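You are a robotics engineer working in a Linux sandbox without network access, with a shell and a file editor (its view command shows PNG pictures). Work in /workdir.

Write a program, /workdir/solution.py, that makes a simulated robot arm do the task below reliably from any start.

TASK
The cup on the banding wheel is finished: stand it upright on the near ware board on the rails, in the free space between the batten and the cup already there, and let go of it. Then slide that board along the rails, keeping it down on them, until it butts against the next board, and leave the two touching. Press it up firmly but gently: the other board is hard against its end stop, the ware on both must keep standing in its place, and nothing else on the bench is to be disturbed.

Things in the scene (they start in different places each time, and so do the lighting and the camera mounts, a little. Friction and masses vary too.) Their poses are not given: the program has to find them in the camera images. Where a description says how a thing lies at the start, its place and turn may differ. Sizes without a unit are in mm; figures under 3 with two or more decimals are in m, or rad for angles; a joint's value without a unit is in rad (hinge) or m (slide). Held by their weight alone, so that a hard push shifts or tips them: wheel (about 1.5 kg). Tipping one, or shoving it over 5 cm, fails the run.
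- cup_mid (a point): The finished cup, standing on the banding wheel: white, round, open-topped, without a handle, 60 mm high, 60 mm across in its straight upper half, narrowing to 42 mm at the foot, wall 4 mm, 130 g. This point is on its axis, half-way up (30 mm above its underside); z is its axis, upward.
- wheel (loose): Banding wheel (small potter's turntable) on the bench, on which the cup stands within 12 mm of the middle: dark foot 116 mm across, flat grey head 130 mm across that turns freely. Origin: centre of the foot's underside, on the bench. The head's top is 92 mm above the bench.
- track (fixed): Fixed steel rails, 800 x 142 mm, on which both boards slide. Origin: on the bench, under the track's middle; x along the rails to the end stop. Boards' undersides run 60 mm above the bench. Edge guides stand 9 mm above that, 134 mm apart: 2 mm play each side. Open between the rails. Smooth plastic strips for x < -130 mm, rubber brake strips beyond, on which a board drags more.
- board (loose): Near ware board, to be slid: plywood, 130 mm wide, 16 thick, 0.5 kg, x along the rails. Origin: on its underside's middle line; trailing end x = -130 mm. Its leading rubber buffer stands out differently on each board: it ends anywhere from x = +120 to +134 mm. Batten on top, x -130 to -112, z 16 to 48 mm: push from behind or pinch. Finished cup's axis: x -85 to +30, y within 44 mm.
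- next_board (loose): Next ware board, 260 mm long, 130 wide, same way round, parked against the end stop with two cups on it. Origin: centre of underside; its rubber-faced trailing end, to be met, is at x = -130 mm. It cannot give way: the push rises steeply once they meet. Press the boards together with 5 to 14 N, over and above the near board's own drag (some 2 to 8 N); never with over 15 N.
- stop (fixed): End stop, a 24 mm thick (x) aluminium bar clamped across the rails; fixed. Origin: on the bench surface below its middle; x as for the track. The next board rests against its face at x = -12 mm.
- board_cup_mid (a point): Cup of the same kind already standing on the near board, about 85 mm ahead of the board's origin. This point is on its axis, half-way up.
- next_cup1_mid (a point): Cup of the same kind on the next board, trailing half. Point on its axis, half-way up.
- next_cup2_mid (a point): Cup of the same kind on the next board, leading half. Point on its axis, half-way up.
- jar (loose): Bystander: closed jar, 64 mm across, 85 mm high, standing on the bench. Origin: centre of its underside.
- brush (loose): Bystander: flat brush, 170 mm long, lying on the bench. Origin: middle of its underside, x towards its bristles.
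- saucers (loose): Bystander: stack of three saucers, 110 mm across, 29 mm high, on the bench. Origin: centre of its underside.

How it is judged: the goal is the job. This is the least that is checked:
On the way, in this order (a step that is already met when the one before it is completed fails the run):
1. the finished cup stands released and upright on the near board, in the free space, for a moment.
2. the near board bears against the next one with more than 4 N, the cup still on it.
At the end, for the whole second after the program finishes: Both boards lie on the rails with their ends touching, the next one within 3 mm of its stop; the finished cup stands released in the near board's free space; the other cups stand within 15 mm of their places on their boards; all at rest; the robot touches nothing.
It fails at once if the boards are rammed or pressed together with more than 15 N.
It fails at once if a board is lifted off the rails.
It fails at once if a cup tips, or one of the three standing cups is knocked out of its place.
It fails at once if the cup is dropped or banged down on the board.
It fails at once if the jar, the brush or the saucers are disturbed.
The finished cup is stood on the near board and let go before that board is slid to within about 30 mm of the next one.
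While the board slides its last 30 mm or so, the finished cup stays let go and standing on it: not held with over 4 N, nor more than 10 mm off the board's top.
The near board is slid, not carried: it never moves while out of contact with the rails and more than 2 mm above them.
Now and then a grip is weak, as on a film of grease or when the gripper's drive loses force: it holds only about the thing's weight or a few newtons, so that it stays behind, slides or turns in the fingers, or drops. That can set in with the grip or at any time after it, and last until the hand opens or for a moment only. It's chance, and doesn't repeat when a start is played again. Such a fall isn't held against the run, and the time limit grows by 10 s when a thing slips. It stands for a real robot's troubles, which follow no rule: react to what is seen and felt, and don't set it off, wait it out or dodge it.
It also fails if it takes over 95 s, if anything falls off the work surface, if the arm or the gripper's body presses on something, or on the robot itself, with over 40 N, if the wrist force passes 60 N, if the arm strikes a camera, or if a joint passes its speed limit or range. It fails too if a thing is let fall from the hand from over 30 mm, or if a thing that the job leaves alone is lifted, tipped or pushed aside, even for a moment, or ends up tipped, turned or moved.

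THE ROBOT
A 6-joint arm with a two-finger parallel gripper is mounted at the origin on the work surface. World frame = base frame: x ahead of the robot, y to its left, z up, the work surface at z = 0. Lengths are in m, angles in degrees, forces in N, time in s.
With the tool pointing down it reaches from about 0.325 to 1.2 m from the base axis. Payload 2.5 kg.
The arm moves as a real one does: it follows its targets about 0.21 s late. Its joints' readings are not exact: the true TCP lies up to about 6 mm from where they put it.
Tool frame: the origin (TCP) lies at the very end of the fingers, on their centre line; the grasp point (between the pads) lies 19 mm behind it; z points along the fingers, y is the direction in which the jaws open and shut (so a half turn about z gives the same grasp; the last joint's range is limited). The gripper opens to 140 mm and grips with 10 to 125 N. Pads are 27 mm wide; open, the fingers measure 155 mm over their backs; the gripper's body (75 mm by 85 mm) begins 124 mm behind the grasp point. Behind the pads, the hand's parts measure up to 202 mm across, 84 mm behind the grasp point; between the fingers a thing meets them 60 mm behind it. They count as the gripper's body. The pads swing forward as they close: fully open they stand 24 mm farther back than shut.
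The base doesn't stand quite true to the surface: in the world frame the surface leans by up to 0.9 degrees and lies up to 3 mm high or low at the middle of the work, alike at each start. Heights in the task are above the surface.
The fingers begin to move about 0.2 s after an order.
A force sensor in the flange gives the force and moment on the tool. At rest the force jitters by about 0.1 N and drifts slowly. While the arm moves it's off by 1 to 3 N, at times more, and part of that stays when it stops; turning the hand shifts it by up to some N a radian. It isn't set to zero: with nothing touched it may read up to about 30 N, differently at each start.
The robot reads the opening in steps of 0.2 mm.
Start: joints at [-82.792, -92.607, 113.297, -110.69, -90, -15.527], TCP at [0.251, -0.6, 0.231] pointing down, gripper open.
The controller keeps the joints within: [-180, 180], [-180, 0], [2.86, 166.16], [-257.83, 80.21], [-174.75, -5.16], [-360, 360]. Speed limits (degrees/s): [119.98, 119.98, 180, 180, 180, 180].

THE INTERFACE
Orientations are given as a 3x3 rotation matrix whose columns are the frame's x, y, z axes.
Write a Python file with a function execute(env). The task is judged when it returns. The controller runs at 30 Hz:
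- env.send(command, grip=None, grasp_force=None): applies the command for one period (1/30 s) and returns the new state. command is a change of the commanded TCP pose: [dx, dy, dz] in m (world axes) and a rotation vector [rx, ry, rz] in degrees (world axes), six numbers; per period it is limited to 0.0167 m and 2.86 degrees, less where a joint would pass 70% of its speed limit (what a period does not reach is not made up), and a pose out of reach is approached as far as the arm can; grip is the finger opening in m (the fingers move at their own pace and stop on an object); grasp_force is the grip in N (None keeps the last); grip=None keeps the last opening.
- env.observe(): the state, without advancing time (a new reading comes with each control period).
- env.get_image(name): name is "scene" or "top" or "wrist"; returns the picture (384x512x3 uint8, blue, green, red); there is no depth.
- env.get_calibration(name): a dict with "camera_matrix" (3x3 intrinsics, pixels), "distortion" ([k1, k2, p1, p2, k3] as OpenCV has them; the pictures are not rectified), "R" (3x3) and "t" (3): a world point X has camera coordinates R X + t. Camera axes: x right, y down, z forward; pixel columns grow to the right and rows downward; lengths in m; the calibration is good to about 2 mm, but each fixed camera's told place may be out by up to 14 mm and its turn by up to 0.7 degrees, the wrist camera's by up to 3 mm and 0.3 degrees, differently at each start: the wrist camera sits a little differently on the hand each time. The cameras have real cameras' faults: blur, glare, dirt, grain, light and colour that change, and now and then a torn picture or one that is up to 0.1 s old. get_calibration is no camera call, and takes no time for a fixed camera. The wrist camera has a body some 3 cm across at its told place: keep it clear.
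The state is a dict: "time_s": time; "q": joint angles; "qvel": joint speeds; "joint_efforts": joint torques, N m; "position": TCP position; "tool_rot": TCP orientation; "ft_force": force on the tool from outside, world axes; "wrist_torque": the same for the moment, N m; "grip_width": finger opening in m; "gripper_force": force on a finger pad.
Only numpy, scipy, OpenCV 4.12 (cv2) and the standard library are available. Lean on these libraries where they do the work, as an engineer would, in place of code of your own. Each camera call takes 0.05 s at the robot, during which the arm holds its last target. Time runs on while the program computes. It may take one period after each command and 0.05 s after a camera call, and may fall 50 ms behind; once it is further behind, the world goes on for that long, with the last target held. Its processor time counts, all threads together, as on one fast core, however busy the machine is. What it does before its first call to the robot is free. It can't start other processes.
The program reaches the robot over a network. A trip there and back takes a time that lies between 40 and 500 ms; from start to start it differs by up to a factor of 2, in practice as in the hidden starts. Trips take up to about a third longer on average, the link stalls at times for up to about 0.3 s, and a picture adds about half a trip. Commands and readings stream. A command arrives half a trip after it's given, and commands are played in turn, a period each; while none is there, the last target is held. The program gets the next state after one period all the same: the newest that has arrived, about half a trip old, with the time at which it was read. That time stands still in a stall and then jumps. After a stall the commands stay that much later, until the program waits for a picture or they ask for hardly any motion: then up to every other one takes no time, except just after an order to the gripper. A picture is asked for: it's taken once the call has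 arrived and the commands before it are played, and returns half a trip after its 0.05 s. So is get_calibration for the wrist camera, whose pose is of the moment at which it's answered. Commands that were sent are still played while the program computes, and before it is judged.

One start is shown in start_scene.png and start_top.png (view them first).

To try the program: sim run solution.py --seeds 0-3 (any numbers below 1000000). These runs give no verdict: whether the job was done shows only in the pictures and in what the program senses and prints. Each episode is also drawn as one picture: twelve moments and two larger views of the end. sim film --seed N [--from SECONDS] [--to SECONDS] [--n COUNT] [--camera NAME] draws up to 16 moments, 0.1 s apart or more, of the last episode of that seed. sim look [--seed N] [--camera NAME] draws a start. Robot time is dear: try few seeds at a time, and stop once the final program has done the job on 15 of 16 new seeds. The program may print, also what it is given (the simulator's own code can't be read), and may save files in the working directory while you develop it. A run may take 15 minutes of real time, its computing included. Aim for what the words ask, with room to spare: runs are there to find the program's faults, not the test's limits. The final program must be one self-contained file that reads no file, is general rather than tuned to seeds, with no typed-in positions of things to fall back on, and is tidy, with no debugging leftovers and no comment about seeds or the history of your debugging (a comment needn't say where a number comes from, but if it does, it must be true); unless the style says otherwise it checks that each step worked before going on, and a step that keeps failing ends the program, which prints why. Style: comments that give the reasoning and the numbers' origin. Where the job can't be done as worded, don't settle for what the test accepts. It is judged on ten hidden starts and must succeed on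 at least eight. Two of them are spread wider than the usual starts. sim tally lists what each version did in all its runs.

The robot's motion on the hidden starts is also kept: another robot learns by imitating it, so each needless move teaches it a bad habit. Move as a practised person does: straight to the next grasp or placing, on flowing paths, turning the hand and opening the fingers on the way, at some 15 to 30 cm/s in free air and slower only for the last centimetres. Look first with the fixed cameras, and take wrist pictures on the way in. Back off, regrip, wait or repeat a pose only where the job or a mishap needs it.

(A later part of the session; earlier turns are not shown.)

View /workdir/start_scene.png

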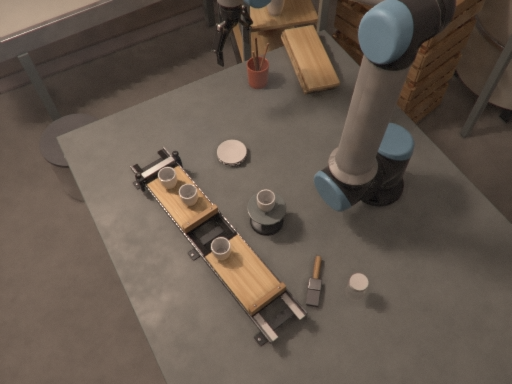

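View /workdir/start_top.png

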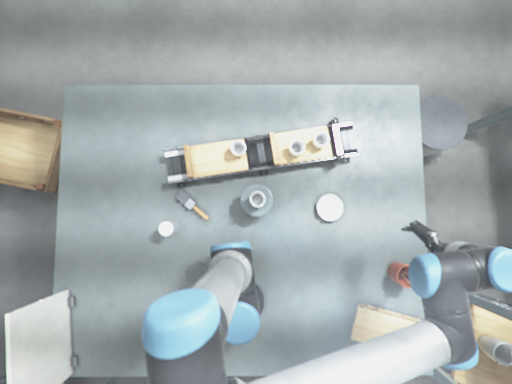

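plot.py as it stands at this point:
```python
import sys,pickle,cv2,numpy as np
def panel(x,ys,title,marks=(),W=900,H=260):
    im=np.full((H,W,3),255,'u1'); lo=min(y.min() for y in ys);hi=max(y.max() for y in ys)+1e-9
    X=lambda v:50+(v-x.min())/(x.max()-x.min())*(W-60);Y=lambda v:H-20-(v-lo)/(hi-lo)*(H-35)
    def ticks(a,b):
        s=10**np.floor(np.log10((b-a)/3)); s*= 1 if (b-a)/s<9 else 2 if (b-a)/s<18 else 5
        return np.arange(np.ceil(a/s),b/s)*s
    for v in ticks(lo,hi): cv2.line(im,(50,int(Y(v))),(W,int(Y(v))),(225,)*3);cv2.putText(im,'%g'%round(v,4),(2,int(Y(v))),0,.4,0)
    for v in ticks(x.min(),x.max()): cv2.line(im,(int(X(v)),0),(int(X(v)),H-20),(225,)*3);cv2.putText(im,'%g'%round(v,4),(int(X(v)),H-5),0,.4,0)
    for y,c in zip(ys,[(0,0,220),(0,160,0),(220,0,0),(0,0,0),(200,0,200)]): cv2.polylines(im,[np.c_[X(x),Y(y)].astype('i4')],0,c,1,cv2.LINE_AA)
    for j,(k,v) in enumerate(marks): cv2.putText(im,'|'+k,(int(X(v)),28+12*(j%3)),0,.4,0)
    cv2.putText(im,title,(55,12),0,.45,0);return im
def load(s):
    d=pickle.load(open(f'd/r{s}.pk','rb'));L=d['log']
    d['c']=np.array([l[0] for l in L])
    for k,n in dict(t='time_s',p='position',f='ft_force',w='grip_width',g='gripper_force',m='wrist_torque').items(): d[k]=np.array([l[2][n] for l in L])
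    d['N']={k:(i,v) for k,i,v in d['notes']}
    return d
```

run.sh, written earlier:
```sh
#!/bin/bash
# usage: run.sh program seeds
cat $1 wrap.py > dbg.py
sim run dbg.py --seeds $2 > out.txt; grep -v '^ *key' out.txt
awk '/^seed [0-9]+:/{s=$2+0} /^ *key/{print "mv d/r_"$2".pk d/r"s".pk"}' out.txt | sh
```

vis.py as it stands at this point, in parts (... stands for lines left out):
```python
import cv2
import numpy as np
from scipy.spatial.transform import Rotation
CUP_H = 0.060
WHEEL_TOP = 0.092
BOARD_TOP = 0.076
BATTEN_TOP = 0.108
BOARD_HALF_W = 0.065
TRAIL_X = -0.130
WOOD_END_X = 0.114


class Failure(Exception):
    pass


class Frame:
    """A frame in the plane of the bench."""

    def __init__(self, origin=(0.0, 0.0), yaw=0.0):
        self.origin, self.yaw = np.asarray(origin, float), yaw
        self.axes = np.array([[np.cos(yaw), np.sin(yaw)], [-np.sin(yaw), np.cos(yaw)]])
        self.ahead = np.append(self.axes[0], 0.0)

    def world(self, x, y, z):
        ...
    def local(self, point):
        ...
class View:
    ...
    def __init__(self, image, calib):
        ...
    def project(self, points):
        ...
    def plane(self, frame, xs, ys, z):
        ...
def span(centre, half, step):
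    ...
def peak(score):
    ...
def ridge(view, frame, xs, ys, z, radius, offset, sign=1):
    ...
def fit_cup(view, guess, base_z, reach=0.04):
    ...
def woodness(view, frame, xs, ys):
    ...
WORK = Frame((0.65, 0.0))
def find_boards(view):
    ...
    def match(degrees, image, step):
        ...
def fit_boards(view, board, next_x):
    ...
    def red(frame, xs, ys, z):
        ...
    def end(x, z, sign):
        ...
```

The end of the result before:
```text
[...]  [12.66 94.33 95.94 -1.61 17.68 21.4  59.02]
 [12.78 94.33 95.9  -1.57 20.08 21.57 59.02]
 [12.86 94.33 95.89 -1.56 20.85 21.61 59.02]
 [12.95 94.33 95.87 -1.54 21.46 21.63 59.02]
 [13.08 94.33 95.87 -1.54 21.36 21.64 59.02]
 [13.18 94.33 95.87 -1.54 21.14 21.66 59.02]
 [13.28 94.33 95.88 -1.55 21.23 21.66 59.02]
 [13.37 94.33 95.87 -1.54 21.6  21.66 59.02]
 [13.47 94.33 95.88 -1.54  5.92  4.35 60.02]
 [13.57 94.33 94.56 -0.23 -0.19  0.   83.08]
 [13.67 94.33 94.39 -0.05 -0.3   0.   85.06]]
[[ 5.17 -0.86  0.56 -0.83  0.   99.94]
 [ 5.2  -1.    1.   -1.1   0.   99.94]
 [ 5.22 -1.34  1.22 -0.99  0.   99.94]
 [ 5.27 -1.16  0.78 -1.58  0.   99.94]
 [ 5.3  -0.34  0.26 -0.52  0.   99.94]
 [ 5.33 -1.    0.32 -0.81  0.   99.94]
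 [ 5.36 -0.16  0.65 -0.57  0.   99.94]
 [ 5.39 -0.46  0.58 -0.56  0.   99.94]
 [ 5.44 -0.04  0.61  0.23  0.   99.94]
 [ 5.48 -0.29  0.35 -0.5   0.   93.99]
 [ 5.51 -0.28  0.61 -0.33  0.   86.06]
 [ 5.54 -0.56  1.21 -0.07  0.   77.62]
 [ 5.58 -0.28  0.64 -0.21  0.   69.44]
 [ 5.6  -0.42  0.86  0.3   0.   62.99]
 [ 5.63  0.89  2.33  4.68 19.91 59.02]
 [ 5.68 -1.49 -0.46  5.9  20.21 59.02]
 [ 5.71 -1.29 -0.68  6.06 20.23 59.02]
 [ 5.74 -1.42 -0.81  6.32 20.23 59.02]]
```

```bash
cd /workdir; cat > solution.py <<'E'
"""Stand the finished cup on the near ware board, then slide that board up against the next one.

The fixed cameras give the layout to a few centimetres, and one wrist picture on the way in refines it to
a few millimetres. Both contacts (cup on board, board on board) are then found by feel. The jaws point
along the rails throughout, so the hand hardly turns, and the shut fingers push the batten from behind.

Units: m, s, N, rad. Board coordinates: x along the rails towards the stop, origin as in the task.
"""
import cv2
import numpy as np
from scipy.spatial.transform import Rotation

# ---- Sizes, from the task unless noted. Heights are above the bench. ----
CUP_H = 0.060
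WHEEL_TOP = 0.092
BOARD_TOP = 0.076           # underside at 60 mm, 16 mm thick
BATTEN_TOP = 0.108
BOARD_HALF_W = 0.065
TRAIL_X = -0.130            # trailing end of a board, and the back of its batten
WOOD_END_X = 0.114          # where the plywood meets the black buffer, measured in wrist pictures
BUFFER_X = (0.120, 0.134)   # the buffer ends somewhere in this range
FINGER_T = 0.0075           # (155 mm over the backs - 140 mm opening) / 2
RIM_R = 0.0275              # the bright rim and the dark ring round the cup's floor,
FLOOR_R = 0.0165            # both measured in wrist pictures

# ---- Choices. ----
PLACE_X = -0.030            # about half-way between the batten (-112 mm) and the other cup's side (+55 mm)
TIP_ABOVE_FOOT = 0.020      # fingertips this far above the cup's foot: the pads cover its straight half
OPEN = 0.086                # 13 mm each side of the cup, twice the error of the wrist picture
SQUEEZE = 0.040             # ordered opening when holding; reaching it means the cup is gone
GRIP_N = 20.0               # ample for 1.3 N of cup
VIEW_Z = 0.31               # from here the wrist camera takes in the cup and the gap between the boards
PUSH_Z = 0.086              # low on the batten, 26 mm above the rails
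TRIES = 4

# ---- Stiffnesses, measured in slow trial contacts. ----
SERVO_K = 12e3              # the arm's reading falls behind its target by 1 mm for 12 N along the rails
PRESS_K = 8e3               # arm, fingers and buffer in series: 7 to 7.5 N/mm, rounded up
SET_DOWN_K = 11e3           # arm, grip and board in series, downward

PERIOD = 1 / 30
UP = np.array([0.0, 0.0, 1.0])


class Failure(Exception):
    """A step that cannot be completed."""


# ======================================== Seeing ========================================

class Frame:
    """A frame in the plane of the bench."""

    def __init__(self, origin, yaw=0.0):
        self.origin, self.yaw = np.asarray(origin, float)[:2], yaw
        self.axes = np.array([[np.cos(yaw), np.sin(yaw)], [-np.sin(yaw), np.cos(yaw)]])
        self.ahead = np.append(self.axes[0], 0.0)

    def world(self, x, y, z):
        x, y, z = np.broadcast_arrays(x, y, z)
        return np.concatenate([np.stack([x, y], -1) @ self.axes + self.origin, z[..., None]], -1)

    def local(self, point):
        return (np.asarray(point)[..., :2] - self.origin) @ self.axes.T

    def shifted(self, x, y=0.0):
        return Frame(self.world(x, y, 0.0), self.yaw)


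class View:
    """A picture with the calibration of the camera that took it."""

    def __init__(self, image, calib):
        self.image, self.calib = image, calib
        self.centre = -calib["R"].T @ calib["t"]

    def sees(self, points):
        c = self.calib
        pixels = (points @ c["R"].T + c["t"]) @ c["camera_matrix"].T
        pixels = pixels[..., :2] / pixels[..., 2:]
        return np.all((pixels > 0) & (pixels < self.image.shape[1::-1]), axis=-1)

    def plane(self, frame, xs, ys, z):
        """The picture resampled on a level grid (columns xs, rows ys): things at height z get their true size."""
        c = self.calib
        steps = np.vstack([frame.axes.T * [xs[1] - xs[0], ys[1] - ys[0]], [0, 0]])
        grid_to_camera = np.column_stack([c["R"] @ steps, c["R"] @ frame.world(xs[0], ys[0], z) + c["t"]])
        maps = cv2.initUndistortRectifyMap(c["camera_matrix"], c["distortion"], np.linalg.inv(grid_to_camera),
                                           np.eye(3), (len(xs), len(ys)), cv2.CV_32FC1)
        return cv2.remap(self.image, *maps, cv2.INTER_LINEAR, borderMode=cv2.BORDER_REPLICATE).astype(np.float32)


def span(centre, half, step):
    n = round(half / step)
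    return centre + step * np.arange(-n, n + 1)


def peak(score):
    return np.unravel_index(np.argmax(score), score.shape)


def ridge(view, frame, xs, ys, z, radius, offset, sign=1):
    """How clearly a bright (sign 1) or dark (-1) circle is centred on each grid point.

    Returns two maps: the contrast to what lies `offset` inside the circle, and outside it. Contrast is a
    ratio of brightness, so exposure drops out; it is capped and must be even all round, so one strong
    edge cannot pass for a circle.
    """
    step = xs[1] - xs[0]
    pad = int((radius + offset) / step) + 2
    wide_xs, wide_ys = (v[0] + step * np.arange(-pad, len(v) + pad) for v in (xs, ys))
    grey = cv2.cvtColor(view.plane(frame, wide_xs, wide_ys, z), cv2.COLOR_BGR2GRAY)
    grey = cv2.GaussianBlur(sign * np.log(grey + 10), (0, 0), 0.7)
    mid = (np.array(grey.shape[::-1]) - 1) / 2
    sides = []
    for angle in np.linspace(0, 2 * np.pi, 20, endpoint=False):
        ray = np.array([np.cos(angle), np.sin(angle)]) / step
        inside, on, outside = (cv2.getRectSubPix(grey, (len(xs), len(ys)), tuple(mid + r * ray))
                               for r in (radius - offset, radius, radius + offset))
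        sides.append([on - inside, on - outside])
    sides = np.clip(sides, -0.25, 0.25)
    return sides.mean(0) - 0.5 * sides.std(0)


def far_rims(view, frame, xs, ys, foot_z):
    """Cup score for a fixed camera, which blurs the rim over some 9 mm. Solid discs (jar, saucers) score nil."""
    return ridge(view, frame, xs, ys, foot_z + CUP_H, RIM_R, 0.009).min(0)


def near_cups(view, frame, xs, ys, foot_z):
    """Cup score for the wrist camera. The ring round the floor still shows when glare whites out the rim."""
    return (ridge(view, frame, xs, ys, foot_z + CUP_H, RIM_R, 0.004).sum(0)
            + ridge(view, frame, xs, ys, foot_z + 0.005, FLOOR_R, 0.003, -1).sum(0))


CUP_SEEN = 0.06


def fit_cup(view, guess, reach, step=0.001):
    """Foot of the upright cup within `reach` of the guess and at its height, and its score."""
    frame, grid = Frame(guess), span(0, reach, step)
    score = near_cups(view, frame, grid, grid, guess[2])
    row, col = peak(score)
    return frame.world(grid[col], grid[row], guess[2]), score[row, col]


def find_boards(view):
    """Two boards in line, in a fixed camera: score, the near one's frame, x of the next one's trailing end."""
    step = 0.004
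    work = Frame((0.65, 0.0))   # the search covers the bench within the arm's reach in front of it
    colour = view.plane(work, span(0, 0.38, step), span(0, 0.65, step), BOARD_TOP)
    colour = cv2.GaussianBlur(colour, (0, 0), 1) + 8
    wood = np.log(colour[..., 2] / colour[..., 0])  # red over blue, taken against the grey bench's own tint
    wood -= np.median(wood)
    wood = np.clip(wood / np.percentile(wood, 97), 0, 1)
    length = WOOD_END_X - TRAIL_X

    def match(degrees, image, cell):
        """Best pair of board-sized patches with bare margins on one line, their middles 28 to 52 cm apart."""
        def box(x, y):
            return cv2.blur(turned, (int(x / cell) | 1, int(y / cell) | 1))

        n, least, window = int(1.4 / cell), int(0.28 / cell), int(0.24 / cell)
        mid = (np.array(image.shape[::-1]) - 1) / 2
        turn = cv2.getRotationMatrix2D(tuple(mid), degrees, 1)
        turn[:, 2] += n / 2 - mid
        turned = cv2.warpAffine(image, turn, (n, n))
        one = 2 * box(length, 2 * BOARD_HALF_W) - 1.6 * box(length + 0.04, 2 * BOARD_HALF_W + 0.05)
        first, second = one[:, :-least], cv2.dilate(one, np.ones((1, window)), anchor=(0, 0))[:, least:]
        both = (2 * np.minimum(first, second) + first + second) / 4
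        row, col = peak(both)
        apart = least + np.argmax(one[row, col + least:col + least + window])
        middle = Frame(work.origin, np.radians(degrees)).shifted((col + apart / 2 - n / 2) * cell, (row - n / 2) * cell)
        return both[row, col], degrees, middle, apart * cell

    small = cv2.resize(wood, None, fx=0.5, fy=0.5, interpolation=cv2.INTER_AREA)
    rough = max(range(0, 180, 5), key=lambda a: match(a, small, 2 * step)[0])
    score, _, middle, apart = max((match(rough + a, wood, step) for a in range(-3, 4)), key=lambda m: m[0])

    # The next board has a cup on its outer half; the near board's outer half is the free space.
    behind, ahead = (far_rims(view, middle, span(side * (apart / 2 + 0.055), 0.045, 0.003),
                              span(0, 0.045, 0.003), BOARD_TOP).max() for side in (-1, 1))
    if behind > ahead:
        middle = Frame(middle.origin, middle.yaw + np.pi)
    return score, middle.shifted(-apart / 2 - (WOOD_END_X + TRAIL_X) / 2), apart + TRAIL_X


def survey(env):
    """Rough layout from both fixed cameras: near board's frame, next board's trailing x, the cup's foot."""
    for _ in range(TRIES):
        views = [View(env.get_image(name), env.get_calibration(name)) for name in ("top", "scene")]
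        found = sorted(((*find_boards(view), view) for view in views), key=lambda f: -f[0])
        best = found[0][1]
        # Each camera may be out by 3 cm. One that differs from the clearer one by more than both is dropped.
        found = [f for f in found if f[0] > 0.35 and f[1].ahead @ best.ahead > 0.99
                 and np.linalg.norm(f[1].origin - best.origin) < 0.07]
        if not found:
            continue
        # The cup is sought relative to the board as each camera sees it, which cancels that camera's offset.
        xs, ys = span(0.15, 0.42, 0.003), span(0, 0.36, 0.003)
        score = np.mean([cv2.dilate(far_rims(view, board, xs, ys, WHEEL_TOP), np.ones((5, 5)))
                         for _, board, _, view in found], axis=0)
        score = cv2.GaussianBlur(score, (0, 0), 1)
        score[abs(ys) < 0.10] = 0   # the wheel stands beside the track
        row, col = peak(score)
        if score[row, col] > 0.025:
            ahead = np.mean([f[1].ahead for f in found], axis=0)
            board = Frame(np.mean([f[1].origin for f in found], axis=0), np.arctan2(ahead[1], ahead[0]))
            return board, np.mean([f[2] for f in found]), board.world(xs[col], ys[row], WHEEL_TOP)
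    raise Failure("the fixed cameras do not show two boards and a cup on the wheel")


def fit_boards(view, board, next_x):
    """Refine the near board's frame and the next one's trailing x in a wrist picture; also the worst contrast."""
    def red(frame, xs, ys, z):  # wood is at its brightest in red
        return cv2.GaussianBlur(np.log(view.plane(frame, xs, ys, z)[..., 2] + 10), (0, 0), 0.7)

    # Direction and centre line: the two long edges, wherever there is plain wood in the picture.
    xs, ys = np.arange(-0.09, next_x + 0.22, 0.004), span(0, 0.11, 0.001)
    on_wood = ((xs < 0.09) | (xs > next_x + 0.045)) & view.sees(board.world(xs, 0.0, BOARD_TOP))
    pivot, width = xs[on_wood].mean(), round(2 * BOARD_HALF_W / 0.001)
    fits = []
    for turn in np.radians(span(0, 3, 0.2)):
        frame = Frame(board.world(pivot, 0, 0), board.yaw + turn)
        rise = np.gradient(red(frame, xs - pivot, ys, BOARD_TOP)[:, on_wood], axis=0)
        up, down = np.clip(rise, 0, 0.25).mean(1), np.clip(-rise, 0, 0.25).mean(1)
        score = up[:-width] + cv2.dilate(down, np.ones(3))[width:, 0]
        fits.append((score.max(), frame.shifted(-pivot, ys[np.argmax(score)] + BOARD_HALF_W)))
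    sides, frame = max(fits, key=lambda f: f[0])

    def end(x, z, sign):
        """The strongest step across the board, up (sign 1) or down (-1), within 4 cm of x."""
        xs = span(x, 0.04, 0.0005)
        level = red(frame, xs, span(0, 0.06, 0.002), z)
        jump = cv2.GaussianBlur(np.clip(sign * (level[:, 6:] - level[:, :-6]), 0, 2).mean(0), (0, 0), 2)
        return xs[3 + np.argmax(jump)], jump.max()

    # Along the rails: wood to black at the buffer, black to wood at the next batten. Seen from the gap, that
    # batten's outline is its lower edge; seen from beyond, its upper edge.
    wood_end, leading = end(WOOD_END_X, BOARD_TOP, -1)
    frame = frame.shifted(wood_end - WOOD_END_X)
    next_x, trailing = end(next_x, BOARD_TOP if frame.local(view.centre)[0] < next_x else BATTEN_TOP, 1)
    return frame, next_x, min(sides, leading, trailing)


# ======================================== Moving ========================================

def pointing_down(yaw):
    return Rotation.from_euler("xz", [np.pi, yaw])


def rounded(points, radius):
    """A polyline with rounded corners (one radius, or one per corner), sampled each mm: arc lengths, points."""
    points = np.asarray(points, float)
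    legs = np.linalg.norm(np.diff(points, axis=0), axis=1) + 1e-9
    room = legs / 2
    room[[0, -1]] = legs[[0, -1]]
    u = np.linspace(0, 1, 25)[:, None]
    path = [points[:1]]
    for i, r in enumerate(np.broadcast_to(radius, len(points) - 2), 1):
        a = points[i] + (points[i - 1] - points[i]) * min(r, room[i - 1]) / legs[i - 1]
        b = points[i] + (points[i + 1] - points[i]) * min(r, room[i]) / legs[i]
        path.append((1 - u) ** 2 * a + 2 * u * (1 - u) * points[i] + u ** 2 * b)
    path = np.vstack(path + [points[-1:]])
    along = np.append(0, np.cumsum(np.linalg.norm(np.diff(path, axis=0), axis=1)))
    s = np.linspace(0, max(along[-1], 1e-6), max(int(along[-1] / 0.001), 4) + 1)
    return s, np.column_stack([np.interp(s, along, c) for c in path.T])


class Arm:
    """Keeps the commanded pose and the readings. All motion stays well inside the per-period limits."""

    def __init__(self, env):
        self.env = env
        self.calib = env.get_calibration("wrist")
        self.readings = [env.observe()]
        self.target = self.state["position"].copy()
        self.turn = Rotation.from_matrix(self.state["tool_rot"])
        self.opening = None
        # The camera's mount, kept so that a picture needs no second trip for its calibration.
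        self.mount_rot = self.calib["R"] @ self.state["tool_rot"]
        self.mount_shift = self.calib["R"] @ self.target + self.calib["t"]

    @property
    def state(self):
        return self.readings[-1]

    def force(self, n=2):
        return np.mean([r["ft_force"] for r in self.readings[-n:]], axis=0)

    def step(self, target=None, turn=None):
        target = self.target if target is None else target
        turn = self.turn if turn is None else turn
        command = np.append(target - self.target, (turn * self.turn.inv()).as_rotvec(degrees=True))
        state = self.env.send(command, grip=self.opening, grasp_force=GRIP_N)
        self.target, self.turn = target, turn
        if state["time_s"] > self.state["time_s"]:  # in a stall the same reading comes again
            self.readings.append(state)

    def hold(self, seconds):
        for _ in range(round(seconds / PERIOD)):
            self.step()

    def wait(self, done, seconds):
        for _ in range(round(seconds / PERIOD)):
            if done(self.state):
                return True
            self.step()
        return False

    def moving(self, points, turn=None, speed=0.28, end_speed=0.0, radius=0.06, accel=0.6):
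        """Flow through the points, turning on the way. Yields each period, so the caller can watch and stop."""
        s, path = rounded([self.target, *points], radius)
        start = self.turn
        swing = ((start if turn is None else turn) * start.inv()).as_rotvec()
        bend = np.linalg.norm(np.gradient(np.gradient(path, s[1], axis=0), s[1], axis=0), axis=1)
        v = np.minimum(speed, np.sqrt(accel / (bend + 1e-6)))
        v[0], v[-1] = 0, end_speed
        v = np.sqrt(np.min(v ** 2 + 2 * accel * np.abs(s[:, None] - s), axis=1))
        t = np.append(0, np.cumsum(2 * s[1] / (v[1:] + v[:-1])))
        duration = max(t[-1], np.linalg.norm(swing) / np.radians(50))   # peaks at 75 of the 86 deg/s allowed
        for u in np.linspace(0, 1, int(duration / PERIOD) + 2)[1:]:
            self.step(np.array([np.interp(u * t[-1], t, c) for c in path.T]),
                      Rotation.from_rotvec(swing * u * u * (3 - 2 * u)) * start)
            yield

    def move(self, *args, **kwargs):
        for _ in self.moving(*args, **kwargs):
            pass

    def advance(self, direction, speed, limit):
        """One period's step along a unit direction, not beyond `limit` measured along it, and never back."""
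        self.step(self.target + direction * np.clip(limit - self.target @ direction, 0, speed * PERIOD))

    def look(self, settle=0.0):
        """A wrist picture, posed at the target. The bench needs `settle` for the arm's lag; a held cup does not."""
        self.hold(settle)
        image = cv2.medianBlur(self.env.get_image("wrist"), 1)
        rot = self.mount_rot @ self.turn.as_matrix().T
        return View(image, {**self.calib, "R": rot, "t": self.mount_shift - rot @ self.target})

    def holds_cup(self):
        return self.state["grip_width"] > 0.052     # the cup reads 58 to 60 mm


# ======================================== The job ========================================

SETTLE = 0.3    # the arm's 0.21 s lag, and a picture may be 0.1 s old


def inspect(arm, board, next_x, cup):
    """Go to above the cup, camera towards the track, and refine the layout. Also returns the hand's turn."""
    x, y = board.local(cup)
    facing = -np.sign(y) * np.pi / 2
    # From VIEW_Z the picture reaches 0.23 m towards the track and 0.37 m each way along it. The hand is offset
    # from the cup only as far as it takes to keep both ends of the gap 3 cm or more inside the picture.
    spot = board.world(np.clip(x, next_x - 0.29, WOOD_END_X + 0.29), np.clip(y, -0.135, 0.135), VIEW_Z)
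    arm.opening = OPEN
    arm.move([spot], pointing_down(board.yaw + facing))
    for _ in range(TRIES):
        view = arm.look(SETTLE)
        fine_cup, score = fit_cup(view, cup, 0.045)
        fine_board, fine_next_x, contrast = fit_boards(view, board, next_x)
        # Offsets between things agree with the fixed cameras' to about 1 cm; if not, a fit or the picture is bad.
        mismatch = max(np.abs(fine_board.local(fine_cup) - (x, y)).max(), abs(fine_next_x - next_x))
        if score > CUP_SEEN and contrast > 0.08 and mismatch < 0.022:
            return fine_board, fine_next_x, fine_cup, pointing_down(fine_board.yaw + facing)
    raise Failure("the wrist camera does not confirm the cup and the boards")


def grasp(arm, cup, hand):
    """Come down round the cup and close. Returns the cup's foot relative to the TCP, or None on a miss."""
    goal = cup + TIP_ABOVE_FOOT * UP
    zero = None
    for _ in arm.moving([cup + 0.11 * UP, goal], hand, speed=0.22, accel=0.45, radius=0.04):
        if arm.state["position"][2] > cup[2] + CUP_H + 0.015:
            zero = arm.force(6)
        elif zero is not None and (arm.force() - zero)[2] > 8:  # a finger has come down on the rim
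            return None
    # Left to themselves the fingers shut at 0.25 m/s and knock an off-centre cup, so they are led in.
    for arm.opening in np.linspace(OPEN, 0.056, 11)[1:]:
        arm.step()
    arm.opening = SQUEEZE
    view = arm.look(SETTLE)
    # This picture, with the cup centred by the jaws, is the reference for any later slip.
    foot, _ = fit_cup(view, cup, 0.012, 0.0005)
    if arm.wait(lambda r: r["gripper_force"] > 2, 0.6) and arm.holds_cup():
        return foot - goal
    return None


def carry(arm, board, hand):
    """Take the cup to above its place. False if it leaves the fingers on the way."""
    x, y = board.local(arm.target)
    # Straight up for the 40 mm by which the fingers overlap the cup, so that one which stays behind is not swept
    # over; then beside the track and in from the side, so that it never hangs over the other ware.
    z = max(arm.target[2] + 0.06, BATTEN_TOP + 0.05)
    path = [board.world(x, y, z), board.world(PLACE_X, y, 0.155), board.world(PLACE_X, 0, 0.135)]
    for _ in arm.moving(path, hand, speed=0.25, radius=[0.025, 0.10], end_speed=0.03):
        if not arm.holds_cup():
            return False
    return True


def cup_in_hand(arm, held):
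    """How far the cup has slid down in the fingers since the reference picture; None if it is not seen."""
    view = arm.look()
    frame = Frame(arm.target + held, arm.turn.as_euler("xyz")[2])
    # The camera looks from one side (tool x), so a slide shows as a shift that way; only the jaws' way has slack.
    slides = np.arange(-0.004, 0.036, 0.001)
    scores = [near_cups(view, frame, span(0, 0.001, 0.001), span(0, 0.002, 0.001),
                        arm.target[2] + held[2] - slide)[:, 1].max() for slide in slides]
    return (slides[np.argmax(scores)] if max(scores) > CUP_SEEN else None), max(scores)


def set_down(arm, slide):
    """Lower the cup until the board is felt to carry it. False if it leaves the fingers first."""
    expected = BOARD_TOP + TIP_ABOVE_FOOT + slide
    zero = arm.force(8)

    def touched():
        return (arm.force() - zero)[2] > 4   # three times the cup's weight, and above the sensor's noise

    # Briskly to 5 mm short of the board, then with the target never more than 12 N's worth below the reading.
    approach = arm.moving([np.append(arm.target[:2], min(expected + 0.005, arm.target[2]))], speed=0.10, accel=0.3)
    for _ in approach:
        if touched() or not arm.holds_cup():
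            break
    for _ in range(round(6 / PERIOD)):
        z = arm.state["position"][2]
        # A weak grip may never pass on 4 N; 8 mm past the expected height the cup is down all the same.
        if touched() or z < expected - 0.008 or not arm.holds_cup():
            break
        arm.advance(-UP, 0.008, -z + 12 / SET_DOWN_K)
    if touched():
        arm.move([np.append(arm.target[:2], arm.state["position"][2])])  # take the load off before letting go
    return arm.holds_cup()


def in_free_space(board, foot):
    x, y = board.local(foot)
    return -0.078 < x < 0.020 and abs(y) < 0.038    # the task's limits, less the camera's error


def release(arm, board):
    """Open, and check in a picture that the cup stands upright on the board."""
    arm.opening = OPEN
    view = arm.look(0.3)    # the fingers start after 0.2 s
    foot, score = fit_cup(view, np.append(arm.target[:2], BOARD_TOP), 0.02)
    if not arm.wait(lambda r: r["grip_width"] > OPEN - 0.008, 1.5):
        raise Failure("the fingers do not open")
    return score > CUP_SEEN and in_free_space(board, foot)


def find_lost_cup(arm, board, wheel, hand):
    """Rise and look for the cup, upright on the wheel, the near board or the bench. Returns its foot."""
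    arm.opening = OPEN
    arm.hold(0.3)
    here = arm.state["position"]
    arm.move([np.append(arm.target[:2], 0.22), np.append(here[:2], VIEW_Z - 0.03)], hand)
    for _ in range(TRIES):
        view = arm.look(SETTLE)
        found = [fit_cup(view, wheel, 0.05), fit_cup(view, board.world(PLACE_X, 0, BOARD_TOP), 0.055),
                 fit_cup(view, np.append(here[:2], 0.0), 0.2, 0.0015)]
        foot, score = max(found, key=lambda f: f[1])
        if score > 2 * CUP_SEEN:
            return foot
    raise Failure("the cup has slipped out of the fingers and is not standing anywhere in sight")


def move_cup(arm, board, cup, hand):
    """Bring the cup from the wheel to the board, going after it again whenever the grip fails."""
    wheel = cup
    for _ in range(TRIES):
        held = grasp(arm, cup, hand)
        if held is not None and carry(arm, board, hand):
            slide, _ = cup_in_hand(arm, held)
            if set_down(arm, slide or 0.0) and release(arm, board):
                return
        print("The cup did not get to its place; looking for it.")
        cup = find_lost_cup(arm, board, wheel, hand)
        if abs(cup[2] - BOARD_TOP) < 0.001 and in_free_space(board, cup):
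            return
    raise Failure("the cup keeps slipping")


def push_force(reading):
    """The push on the back of a shut finger. The pad reading is half of it (checked against the wrist
    sensor) and, unlike that sensor, does not wander while the arm moves."""
    return 2 * reading["gripper_force"]


def slide(arm, board, next_x):
    """Go over the cup to behind the batten, and slide the board to just short of the earliest possible contact."""
    touch_x = TRAIL_X - FINGER_T
    behind = touch_x - 0.020
    clear = max(BOARD_TOP + CUP_H + 0.028, arm.target[2])
    path = [np.append(arm.target[:2], clear), board.world(behind, 0, BOARD_TOP + CUP_H + 0.028),
            board.world(behind, 0, PUSH_Z), board.world(behind + 0.012, 0, PUSH_Z)]
    for _ in arm.moving(path, radius=[0.022, 0.05, 0.012], end_speed=0.035):
        if board.local(arm.target)[0] < PLACE_X - 0.02 and arm.target[2] > BOARD_TOP + CUP_H + 0.012:
            arm.opening = 0.0
    # The gap is measured within one picture, to 2 mm; where the finger meets the batten is felt. Together they
    # cancel the errors of camera mount and arm. Until it is felt, the meeting is taken to be 8 mm early.
    free_run = next_x - BUFFER_X[1] - 0.005
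    met_x, met, speed = touch_x - 0.008, False, 0.035
    base = board.origin @ board.axes[0]
    for _ in range(round(12 / PERIOD)):
        x, push = board.local(arm.state["position"])[0], push_force(arm.state)
        if push > 14:
            arm.move([arm.state["position"] - 0.01 * board.ahead])
            raise Failure("the board is stuck")
        met = met or push > 0.8
        if not met:
            met_x = max(met_x, x)
            if x > touch_x + 0.02:
                raise Failure("the finger does not meet the batten")
        left = met_x + free_run - board.local(arm.target)[0]
        if left < 1e-4:
            return met_x + free_run
        # Gentle on meeting the batten and in speeding up and slowing down, for the sake of the standing cups.
        speed = min(speed + 0.25 * PERIOD if met else 0.035, 0.10, np.sqrt(2 * 0.2 * left))
        arm.advance(board.ahead, speed, base + met_x + free_run)
    raise Failure("the board does not slide")


def press(arm, board, start_x):
    """Creep on until the push has risen well above the drag.

    The arm answers a third of a second late and the contact is stiff, so stopping on a force threshold would
    overshoot. Instead the target never leads the latest reading by more than would give the wanted force if
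    the boards met right there. That holds however late the readings are, and gives about 3 mm/s.
    """
    base = board.origin @ board.axes[0]
    log, drag, pressed = [], None, 0
    for _ in range(round(25 / PERIOD)):
        x, push = board.local(arm.state["position"])[0], push_force(arm.state)
        log.append((x, push))
        # The drag grows as the board runs onto the rubber, so it is taken from just behind: the buffer gives
        # only about 1 mm, and the push 2 to 8 mm back is still free of it.
        recent = [f for at, f in log if x - 0.008 < at < x - 0.002]
        drag = np.median(recent) if recent else (push if drag is None else drag)
        # 9 N is the middle of the 5 to 14 N asked for. With much drag it is eased, to no less than 7.5 N, so
        # that even the whole push stays near the 15 N limit.
        wanted = np.clip(14.5 - drag, 7.5, 9.0)
        pressed = pressed + 1 if x > start_x - 0.001 and push - drag > wanted - 1.5 else 0
        if pressed > 0.25 / PERIOD:
            print(f"Boards pressed together with {push - drag:.1f} N over a drag of {drag:.1f} N.")
            return
        if x > start_x + BUFFER_X[1] - BUFFER_X[0] + 0.02:
            break
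        arm.advance(board.ahead, 0.005, base + x + push / SERVO_K + (drag + wanted - push) / PRESS_K)
    raise Failure("the boards are not felt to meet")


def execute(env):
    arm = Arm(env)
    try:
        board, next_x, cup = survey(env)
        board, next_x, cup, hand = inspect(arm, board, next_x, cup)
        move_cup(arm, board, cup, hand)
        press(arm, board, slide(arm, board, next_x))
        # Straight back first, so the finger does not drag the batten upward.
        away = arm.target - 0.02 * board.ahead
        arm.move([away, away + 0.07 * UP], radius=0.012, speed=0.2)
        arm.hold(0.3)
    except Failure as reason:
        print(f"Stopped: {reason}.")
E
sed -i 's/cv2.medianBlur(self.env.get_image("wrist"), 1)/self.env.get_image("wrist")/' solution.py
cat > t4.py <<'E'
from plot import *
np.set_printoptions(suppress=True,linewidth=200)
for s in sys.argv[1:]:
    d=load(s);N=d['N'];t=d['t'];T=lambda k:t[min(N[k][0],len(t)-1)]
    print('== seed',s,'T %.1f'%t[-1],' '.join('%s %.1f'%(k,t[min(i,len(t)-1)]) for k,i,v in d['notes'] if k in('grasp','carry','set_down','slide','press','press>')))
    print('  cup',[round(float(v[1]),2) for k,i,v in d['notes'] if k=='fit_cup>'],'brd',[round(float(v[2]),2) for k,i,v in d['notes'] if k=='fit_boards>'],'inhand',[np.round(np.array(v,float),3) for k,i,v in d['notes'] if k=='cup_in_hand>'],end=' ')
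    if 'inspect>' not in N: continue
    (o,yaw),nx,cup,_=N['inspect>'][1];(o0,y0),nx0,cup0=N['survey>'][1]
    M=lambda yaw:np.array([[np.cos(yaw),np.sin(yaw),0],[-np.sin(yaw),np.cos(yaw),0],[0,0,1]]);A=M(yaw);o=np.r_[o,0]
    print('cupl',(A@(cup-o)*1e3).round()[:2],'mis',((A@(cup-o)-M(y0)@(cup0-np.r_[o0,0]))*1e3).round()[:2],round((nx-nx0)*1e3),'off',((cup-cup0)*1e3).round()[:2],'dyaw %.1f'%np.degrees(yaw-y0))
    P=(d['p']-o)@A.T*1e3;F=d['f']@A.T
    if 'press>' not in N: continue
    a,b=N['set_down'][0],N['set_down>'][0];fz=F[a:b+12,2]-F[a:a+8,2].mean()
    g0,g1=N['carry'][0]-25,N['carry'][0]+5
    a2,b2,c2=N['slide'][0],N['press'][0],N['press>'][0];g=2*d['g'];k=a2+20+np.argmax(g[a2+20:]>.8)
    z=F[k-12:k-2].mean(0)
    print('  graspF %.1f'%np.linalg.norm(F[g0:g1]-F[g0-5:g0].mean(0),axis=1).max(),'held',(A@N['grasp>'][1]*1e3).round(1),'touch z %.1f Fz %.1f'%(P[b,2],fz.max()),'| batten x %.1f hit %.1f'%(P[k-1,0],g[k:k+6].max()),'creep %.1f mm'%(P[c2,0]-N['slide>'][1]*1e3),'drag %.1f peak %.1f ft %.1f'%(g[b2+12],g[b2:].max(),(z[0]-F[b2:,0]).max()),'Fz %.1f..%.1f'%((F[k:c2,2]-z[2]).min(),(F[k:c2,2]-z[2]).max()))
E
./run.sh solution.py 0-3; python3 t4.py 0 1 2 3
```

```text
seed 0: ran (22.27 s, 0.17 s of it while the program computed)
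  peaks (forces smoothed over 0.04 s; joint_speed as a share of its limit): {'wrist_N': 13.57, 'joint_speed': 0.29}
  printed:
    Boards pressed together with 8.6 N over a drag of 4.6 N.
seed 1: ran (23.62 s, 0.45 s of it while the program computed)
  peaks (forces smoothed over 0.04 s; joint_speed as a share of its limit): {'wrist_N': 14.55, 'joint_speed': 0.27}
  printed:
    Boards pressed together with 9.0 N over a drag of 5.1 N.
seed 2: ran (24.08 s, 0.38 s of it while the program computed)
  peaks (forces smoothed over 0.04 s; joint_speed as a share of its limit): {'wrist_N': 15.7, 'joint_speed': 0.33}
  printed:
    Boards pressed together with 9.5 N over a drag of 5.7 N.
seed 3: ran (30.47 s, 0.17 s of it while the program computed)
  peaks (forces smoothed over 0.04 s; joint_speed as a share of its limit): {'wrist_N': 15.79, 'joint_speed': 0.3}
  printed:
    The cup did not get to its place; looking for it.
    Boards pressed together with 9.0 N over a drag of 6.3 N.
seed 0 drawn, picture: /workdir/pics/film_28_0.png
seed 1 drawn, picture: /workdir/pics/film_28_1.png
seed 2 drawn, picture: /workdir/pics/film_28_2.png
seed 3 drawn, picture: /workdir/pics/film_28_3.png
4 run
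== seed 0 T 20.9 grasp 4.4 carry 6.7 set_down 8.8 slide 11.7 press 15.3 press> 19.7
  cup [0.3, 0.05, 0.08] brd [0.27] inhand [array([  nan, 0.049])] cupl [  48. -150.] mis [-9.  0.] -10 off [-4.  0.] dyaw 1.0
  graspF 11.6 held [ -0.  -2. -20.] touch z 97.0 Fz 11.0 | batten x -132.9 hit 3.4 creep 10.0 mm drag 4.5 peak 13.5 ft 13.6 Fz -0.9..2.7
== seed 1 T 22.2 grasp 4.1 carry 6.4 set_down 9.8 slide 13.1 press 17.0 press> 21.0
  cup [0.49, 0.13, 0.33] brd [0.47] inhand [array([-0.001,  0.236])] cupl [ 309. -173.] mis [ 0. -2.] 0 off [-4. -9.] dyaw 0.4
  graspF 7.5 held [ -2.6  -0.6 -20. ] touch z 95.4 Fz 5.5 | batten x -129.5 hit 3.6 creep 8.5 mm drag 4.9 peak 14.4 ft 13.6 Fz -0.9..4.3
== seed 2 T 22.6 grasp 4.7 carry 7.1 set_down 9.4 slide 12.8 press 16.6 press> 21.5
  cup [0.61, 0.03, 0.09] brd [0.35] inhand [array([  nan, 0.052])] cupl [  84. -131.] mis [-9.  1.] -16 off [-11. -22.] dyaw -0.4
  graspF 6.1 held [ -3.   1. -20.] touch z 96.9 Fz 13.2 | batten x -134.1 hit 3.4 creep 9.9 mm drag 5.5 peak 15.5 ft 15.6 Fz -0.1..4.1
== seed 3 T 29.0 grasp 3.6 carry 5.9 grasp 8.3 carry 10.5 set_down 13.8 slide 18.1 press 21.9 press> 27.9
  cup [0.53, -0.06, 0.68, -0.01, 0.0, -0.07, 0.07] brd [0.41] inhand [array([  nan, -0.06])] cupl [ 313. -158.] mis [-14.  -5.] 3 off [-10.   7.] dyaw 0.2
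  graspF 4.2 held [ -0.1  -1.5 -20. ] touch z 94.2 Fz 4.5 | batten x -130.6 hit 4.8 creep 13.9 mm drag 5.9 peak 15.6 ft 15.2 Fz -1.2..4.1
```

```bash
cd /workdir; cat > t5.py <<'E'
from plot import *
R=[]
for s in sys.argv[1:]:
    d=load(s);v=[cv2.resize(x[0][140:320,170:390],None,fx=1.5,fy=1.5,interpolation=cv2.INTER_CUBIC) for x in d['views'][2:8]]
    v+=[v[0]*0]*(6-len(v));R.append(np.hstack(v))
cv2.imwrite('b.png',np.vstack(R))
E
python3 t5.py 0 1 2 3; python3 -c "
from plot import *
d=load(3);t=d['t'];k=t<19;mk=[(a,t[min(i,len(t)-1)]) for a,i,v in d['notes'] if a in('grasp','carry','set_down','slide')]
cv2.imwrite('a.png',np.vstack([panel(t[k],[*(d['f']-d['f'][100])[k].T],'F',mk,1500),panel(t[k],[d['w'][k]*1e3,d['g'][k]],'g',mk,1500),panel(t[k],[d['c'][k,2],d['p'][k,2]],'z',mk,1500)]))"
```

View /workdir/b.png

View /workdir/a.png

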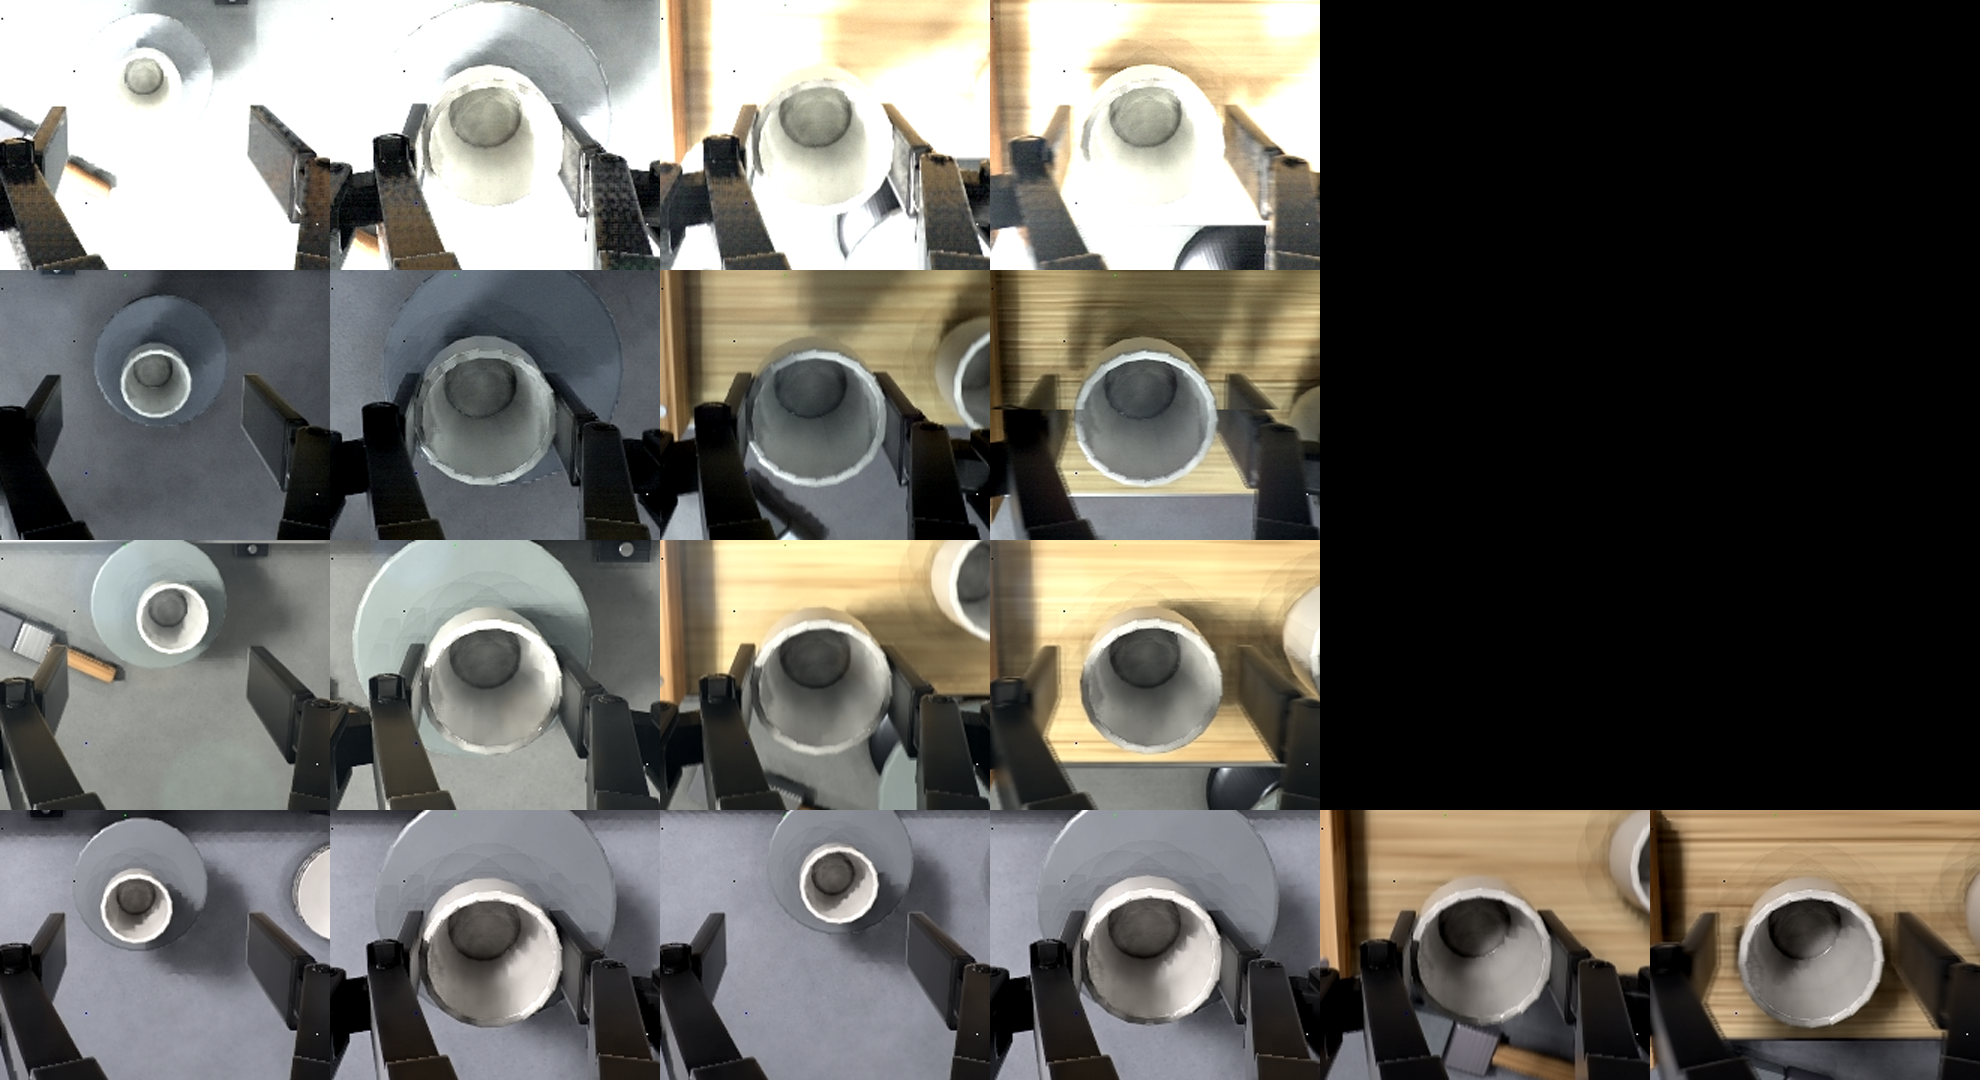

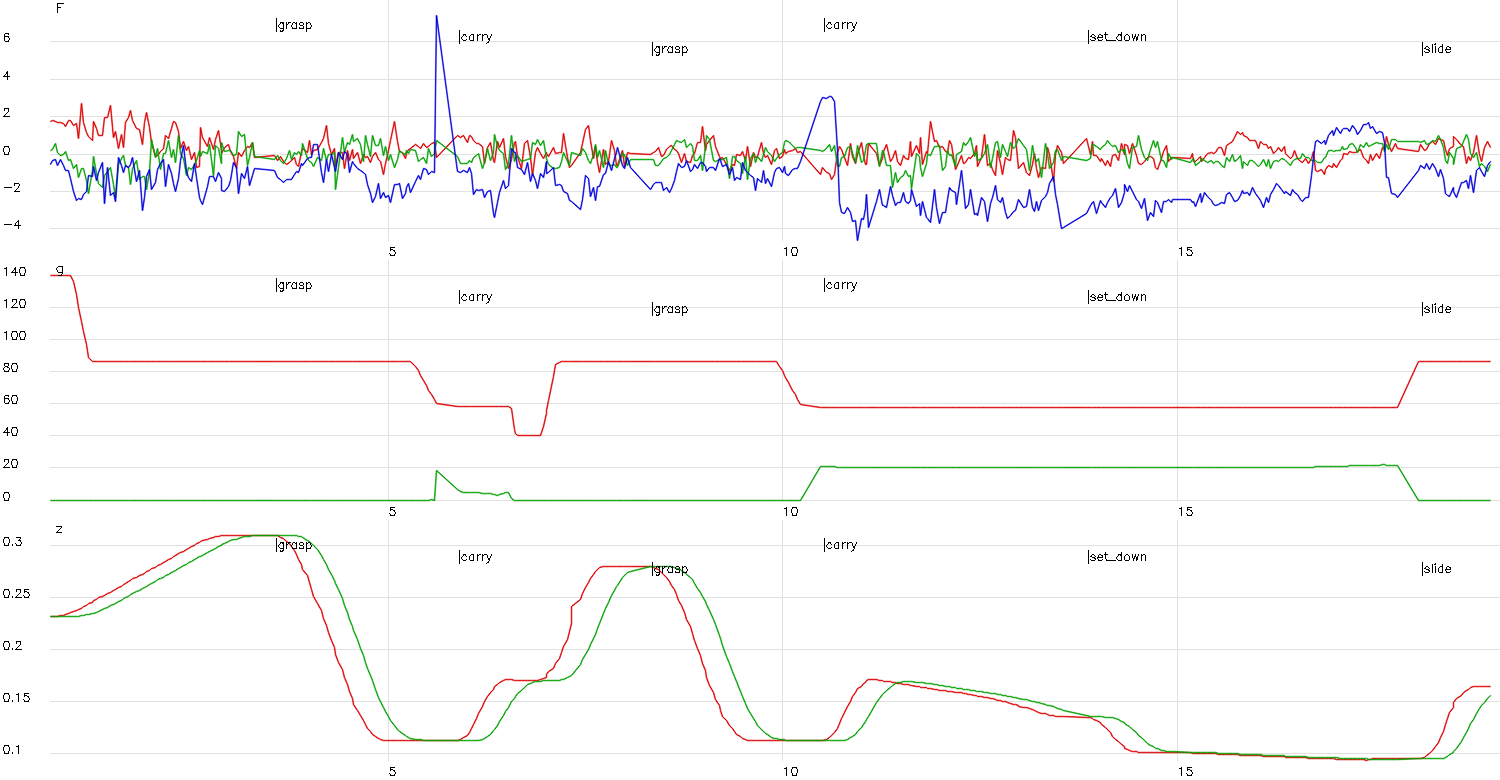

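```bash
cd /workdir; cat > t6.py <<'E'
from plot import *
import solution as S, time
from solution import *
def edge(view,frame,xs,ys,z,radii,off):
    step=xs[1]-xs[0];pad=int((max(radii)+2*off)/step)+2
    wx,wy=(v[0]+step*np.arange(-pad,len(v)+pad) for v in (xs,ys))
    g=cv2.GaussianBlur(np.log(cv2.cvtColor(view.plane(frame,wx,wy,z),cv2.COLOR_BGR2GRAY)+10),(0,0),off/step)
    gy,gx=np.gradient(g,step/0.002)
    mid=(np.array(g.shape[::-1])-1)/2;out=0
    for a in np.linspace(0,2*np.pi,32,endpoint=False):
        c,s=np.cos(a),np.sin(a)
        for r in radii:
            x,y=(cv2.getRectSubPix(q.astype('f4',copy=False),(len(xs),len(ys)),tuple(mid+r/step*np.array([c,s]))) for q in (gx,gy))
            ra,ta=x*c+y*s,y*c-x*s
            out=out+(ra**2-3*ta**2).clip(0)/(ra**2+ta**2+0.04**2)
    return out/32/len(radii)
def sc(view,frame,xs,ys,z,R=(.0255,.0295),FR=(.0175,)):
    return (2*edge(view,frame,xs,ys,z+.06,R,.0007)+edge(view,frame,xs,ys,z+.005,FR,.0007))/3
if __name__=='__main__':
  for s in sys.argv[1:]:
    d=load(s);fits=[v for k,i,v in d['notes'] if k=='fit_cup>']
    for j,(im,c,i) in enumerate(d['views'][2:]):
        v=View(im,c);tcp=d['c'][i-1]
        if tcp[2]>.2: g=fits[0][0]
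        else: g=tcp-[0,0,.02]
        f=Frame(g);gr=span(0,.03,.001);t=time.process_time();m=sc(v,f,gr,gr,g[2]);t=time.process_time()-t;r,cc=peak(m);b=m.max()
        m2=m.copy();m2[max(r-7,0):r+8,max(cc-7,0):cc+8]=0
        f2=f.shifted(gr[cc],gr[r]);g2=span(0,.003,.001)
        print(s,j,'z %.3f'%tcp[2],np.round([gr[cc]*1e3,gr[r]*1e3]),'%.2f 2nd %.2f'%(b,m2.max()),'t %.2f'%t,' rim',' '.join('%.2f'%edge(v,f2,g2,g2,g[2]+.06,(q/1e3,),.0007).max() for q in np.arange(24,32)),' fl',' '.join('%.2f'%edge(v,f2,g2,g2,g[2]+.005,(q/1e3,),.0007).max() for q in np.arange(14,20)))
E
python3 t6.py 0 1 2 3
```

```text
0 0 z 0.310 [-3. -2.] 0.32 2nd 0.26 t 0.06  rim 0.16 0.19 0.20 0.22 0.21 0.21 0.19 0.18  fl 0.57 0.63 0.64 0.74 0.73 0.84
0 1 z 0.112 [-2. -2.] 0.39 2nd 0.30 t 0.01  rim 0.23 0.28 0.41 0.48 0.42 0.38 0.38 0.36  fl 0.46 0.51 0.59 0.68 0.71 0.68
0 2 z 0.135 [-2. -2.] 0.45 2nd 0.27 t 0.01  rim 0.25 0.35 0.39 0.48 0.48 0.39 0.35 0.35  fl 0.48 0.56 0.59 0.71 0.72 0.70
0 3 z 0.097 [-1.  0.] 0.34 2nd 0.29 t 0.01  rim 0.24 0.23 0.26 0.31 0.33 0.28 0.26 0.28  fl 0.44 0.60 0.61 0.71 0.71 0.67
1 0 z 0.310 [1. 1.] 0.80 2nd 0.42 t 0.01  rim 0.67 0.85 0.91 0.88 0.91 0.93 0.96 0.92  fl 0.67 0.71 0.68 0.67 0.68 0.67
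1 1 z 0.112 [0. 3.] 0.59 2nd 0.42 t 0.01  rim 0.51 0.65 0.68 0.72 0.73 0.73 0.73 0.71  fl 0.51 0.69 0.60 0.71 0.64 0.68
1 2 z 0.135 [1. 3.] 0.67 2nd 0.41 t 0.01  rim 0.56 0.78 0.85 0.78 0.81 0.82 0.80 0.73  fl 0.44 0.55 0.56 0.64 0.63 0.76
1 3 z 0.096 [0. 3.] 0.64 2nd 0.36 t 0.01  rim 0.55 0.83 0.90 0.87 0.84 0.68 0.69 0.71  fl 0.41 0.58 0.56 0.70 0.67 0.73
2 0 z 0.310 [1. 0.] 0.75 2nd 0.36 t 0.02  rim 0.59 0.66 0.78 0.89 0.91 0.92 0.92 0.83  fl 0.53 0.56 0.65 0.74 0.81 0.87
2 1 z 0.112 [1. 0.] 0.64 2nd 0.39 t 0.02  rim 0.54 0.68 0.75 0.72 0.65 0.64 0.61 0.57  fl 0.53 0.67 0.64 0.74 0.78 0.77
2 2 z 0.135 [1. 0.] 0.68 2nd 0.40 t 0.01  rim 0.62 0.74 0.73 0.75 0.69 0.73 0.62 0.53  fl 0.54 0.63 0.71 0.76 0.81 0.79
2 3 z 0.097 [1. 1.] 0.68 2nd 0.38 t 0.01  rim 0.57 0.70 0.68 0.76 0.73 0.76 0.71 0.56  fl 0.55 0.62 0.67 0.74 0.79 0.80
3 0 z 0.310 [0. 1.] 0.80 2nd 0.43 t 0.01  rim 0.59 0.80 0.89 0.89 0.93 0.94 0.95 0.88  fl 0.67 0.72 0.72 0.74 0.77 0.83
3 1 z 0.112 [1. 1.] 0.64 2nd 0.40 t 0.01  rim 0.50 0.57 0.70 0.79 0.82 0.77 0.80 0.69  fl 0.58 0.65 0.62 0.58 0.60 0.69
3 2 z 0.280 [0. 1.] 0.82 2nd 0.47 t 0.01  rim 0.64 0.80 0.90 0.92 0.91 0.94 0.93 0.87  fl 0.78 0.77 0.72 0.82 0.83 0.88
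3 3 z 0.112 [1. 1.] 0.65 2nd 0.40 t 0.01  rim 0.49 0.60 0.78 0.83 0.80 0.80 0.85 0.71  fl 0.60 0.70 0.69 0.70 0.77 0.76
3 4 z 0.135 [2. 1.] 0.59 2nd 0.40 t 0.01  rim 0.48 0.65 0.74 0.82 0.84 0.76 0.70 0.63  fl 0.50 0.51 0.53 0.56 0.53 0.53
3 5 z 0.095 [1. 1.] 0.61 2nd 0.35 t 0.01  rim 0.57 0.61 0.72 0.83 0.85 0.83 0.83 0.66  fl 0.45 0.50 0.51 0.55 0.50 0.49
```

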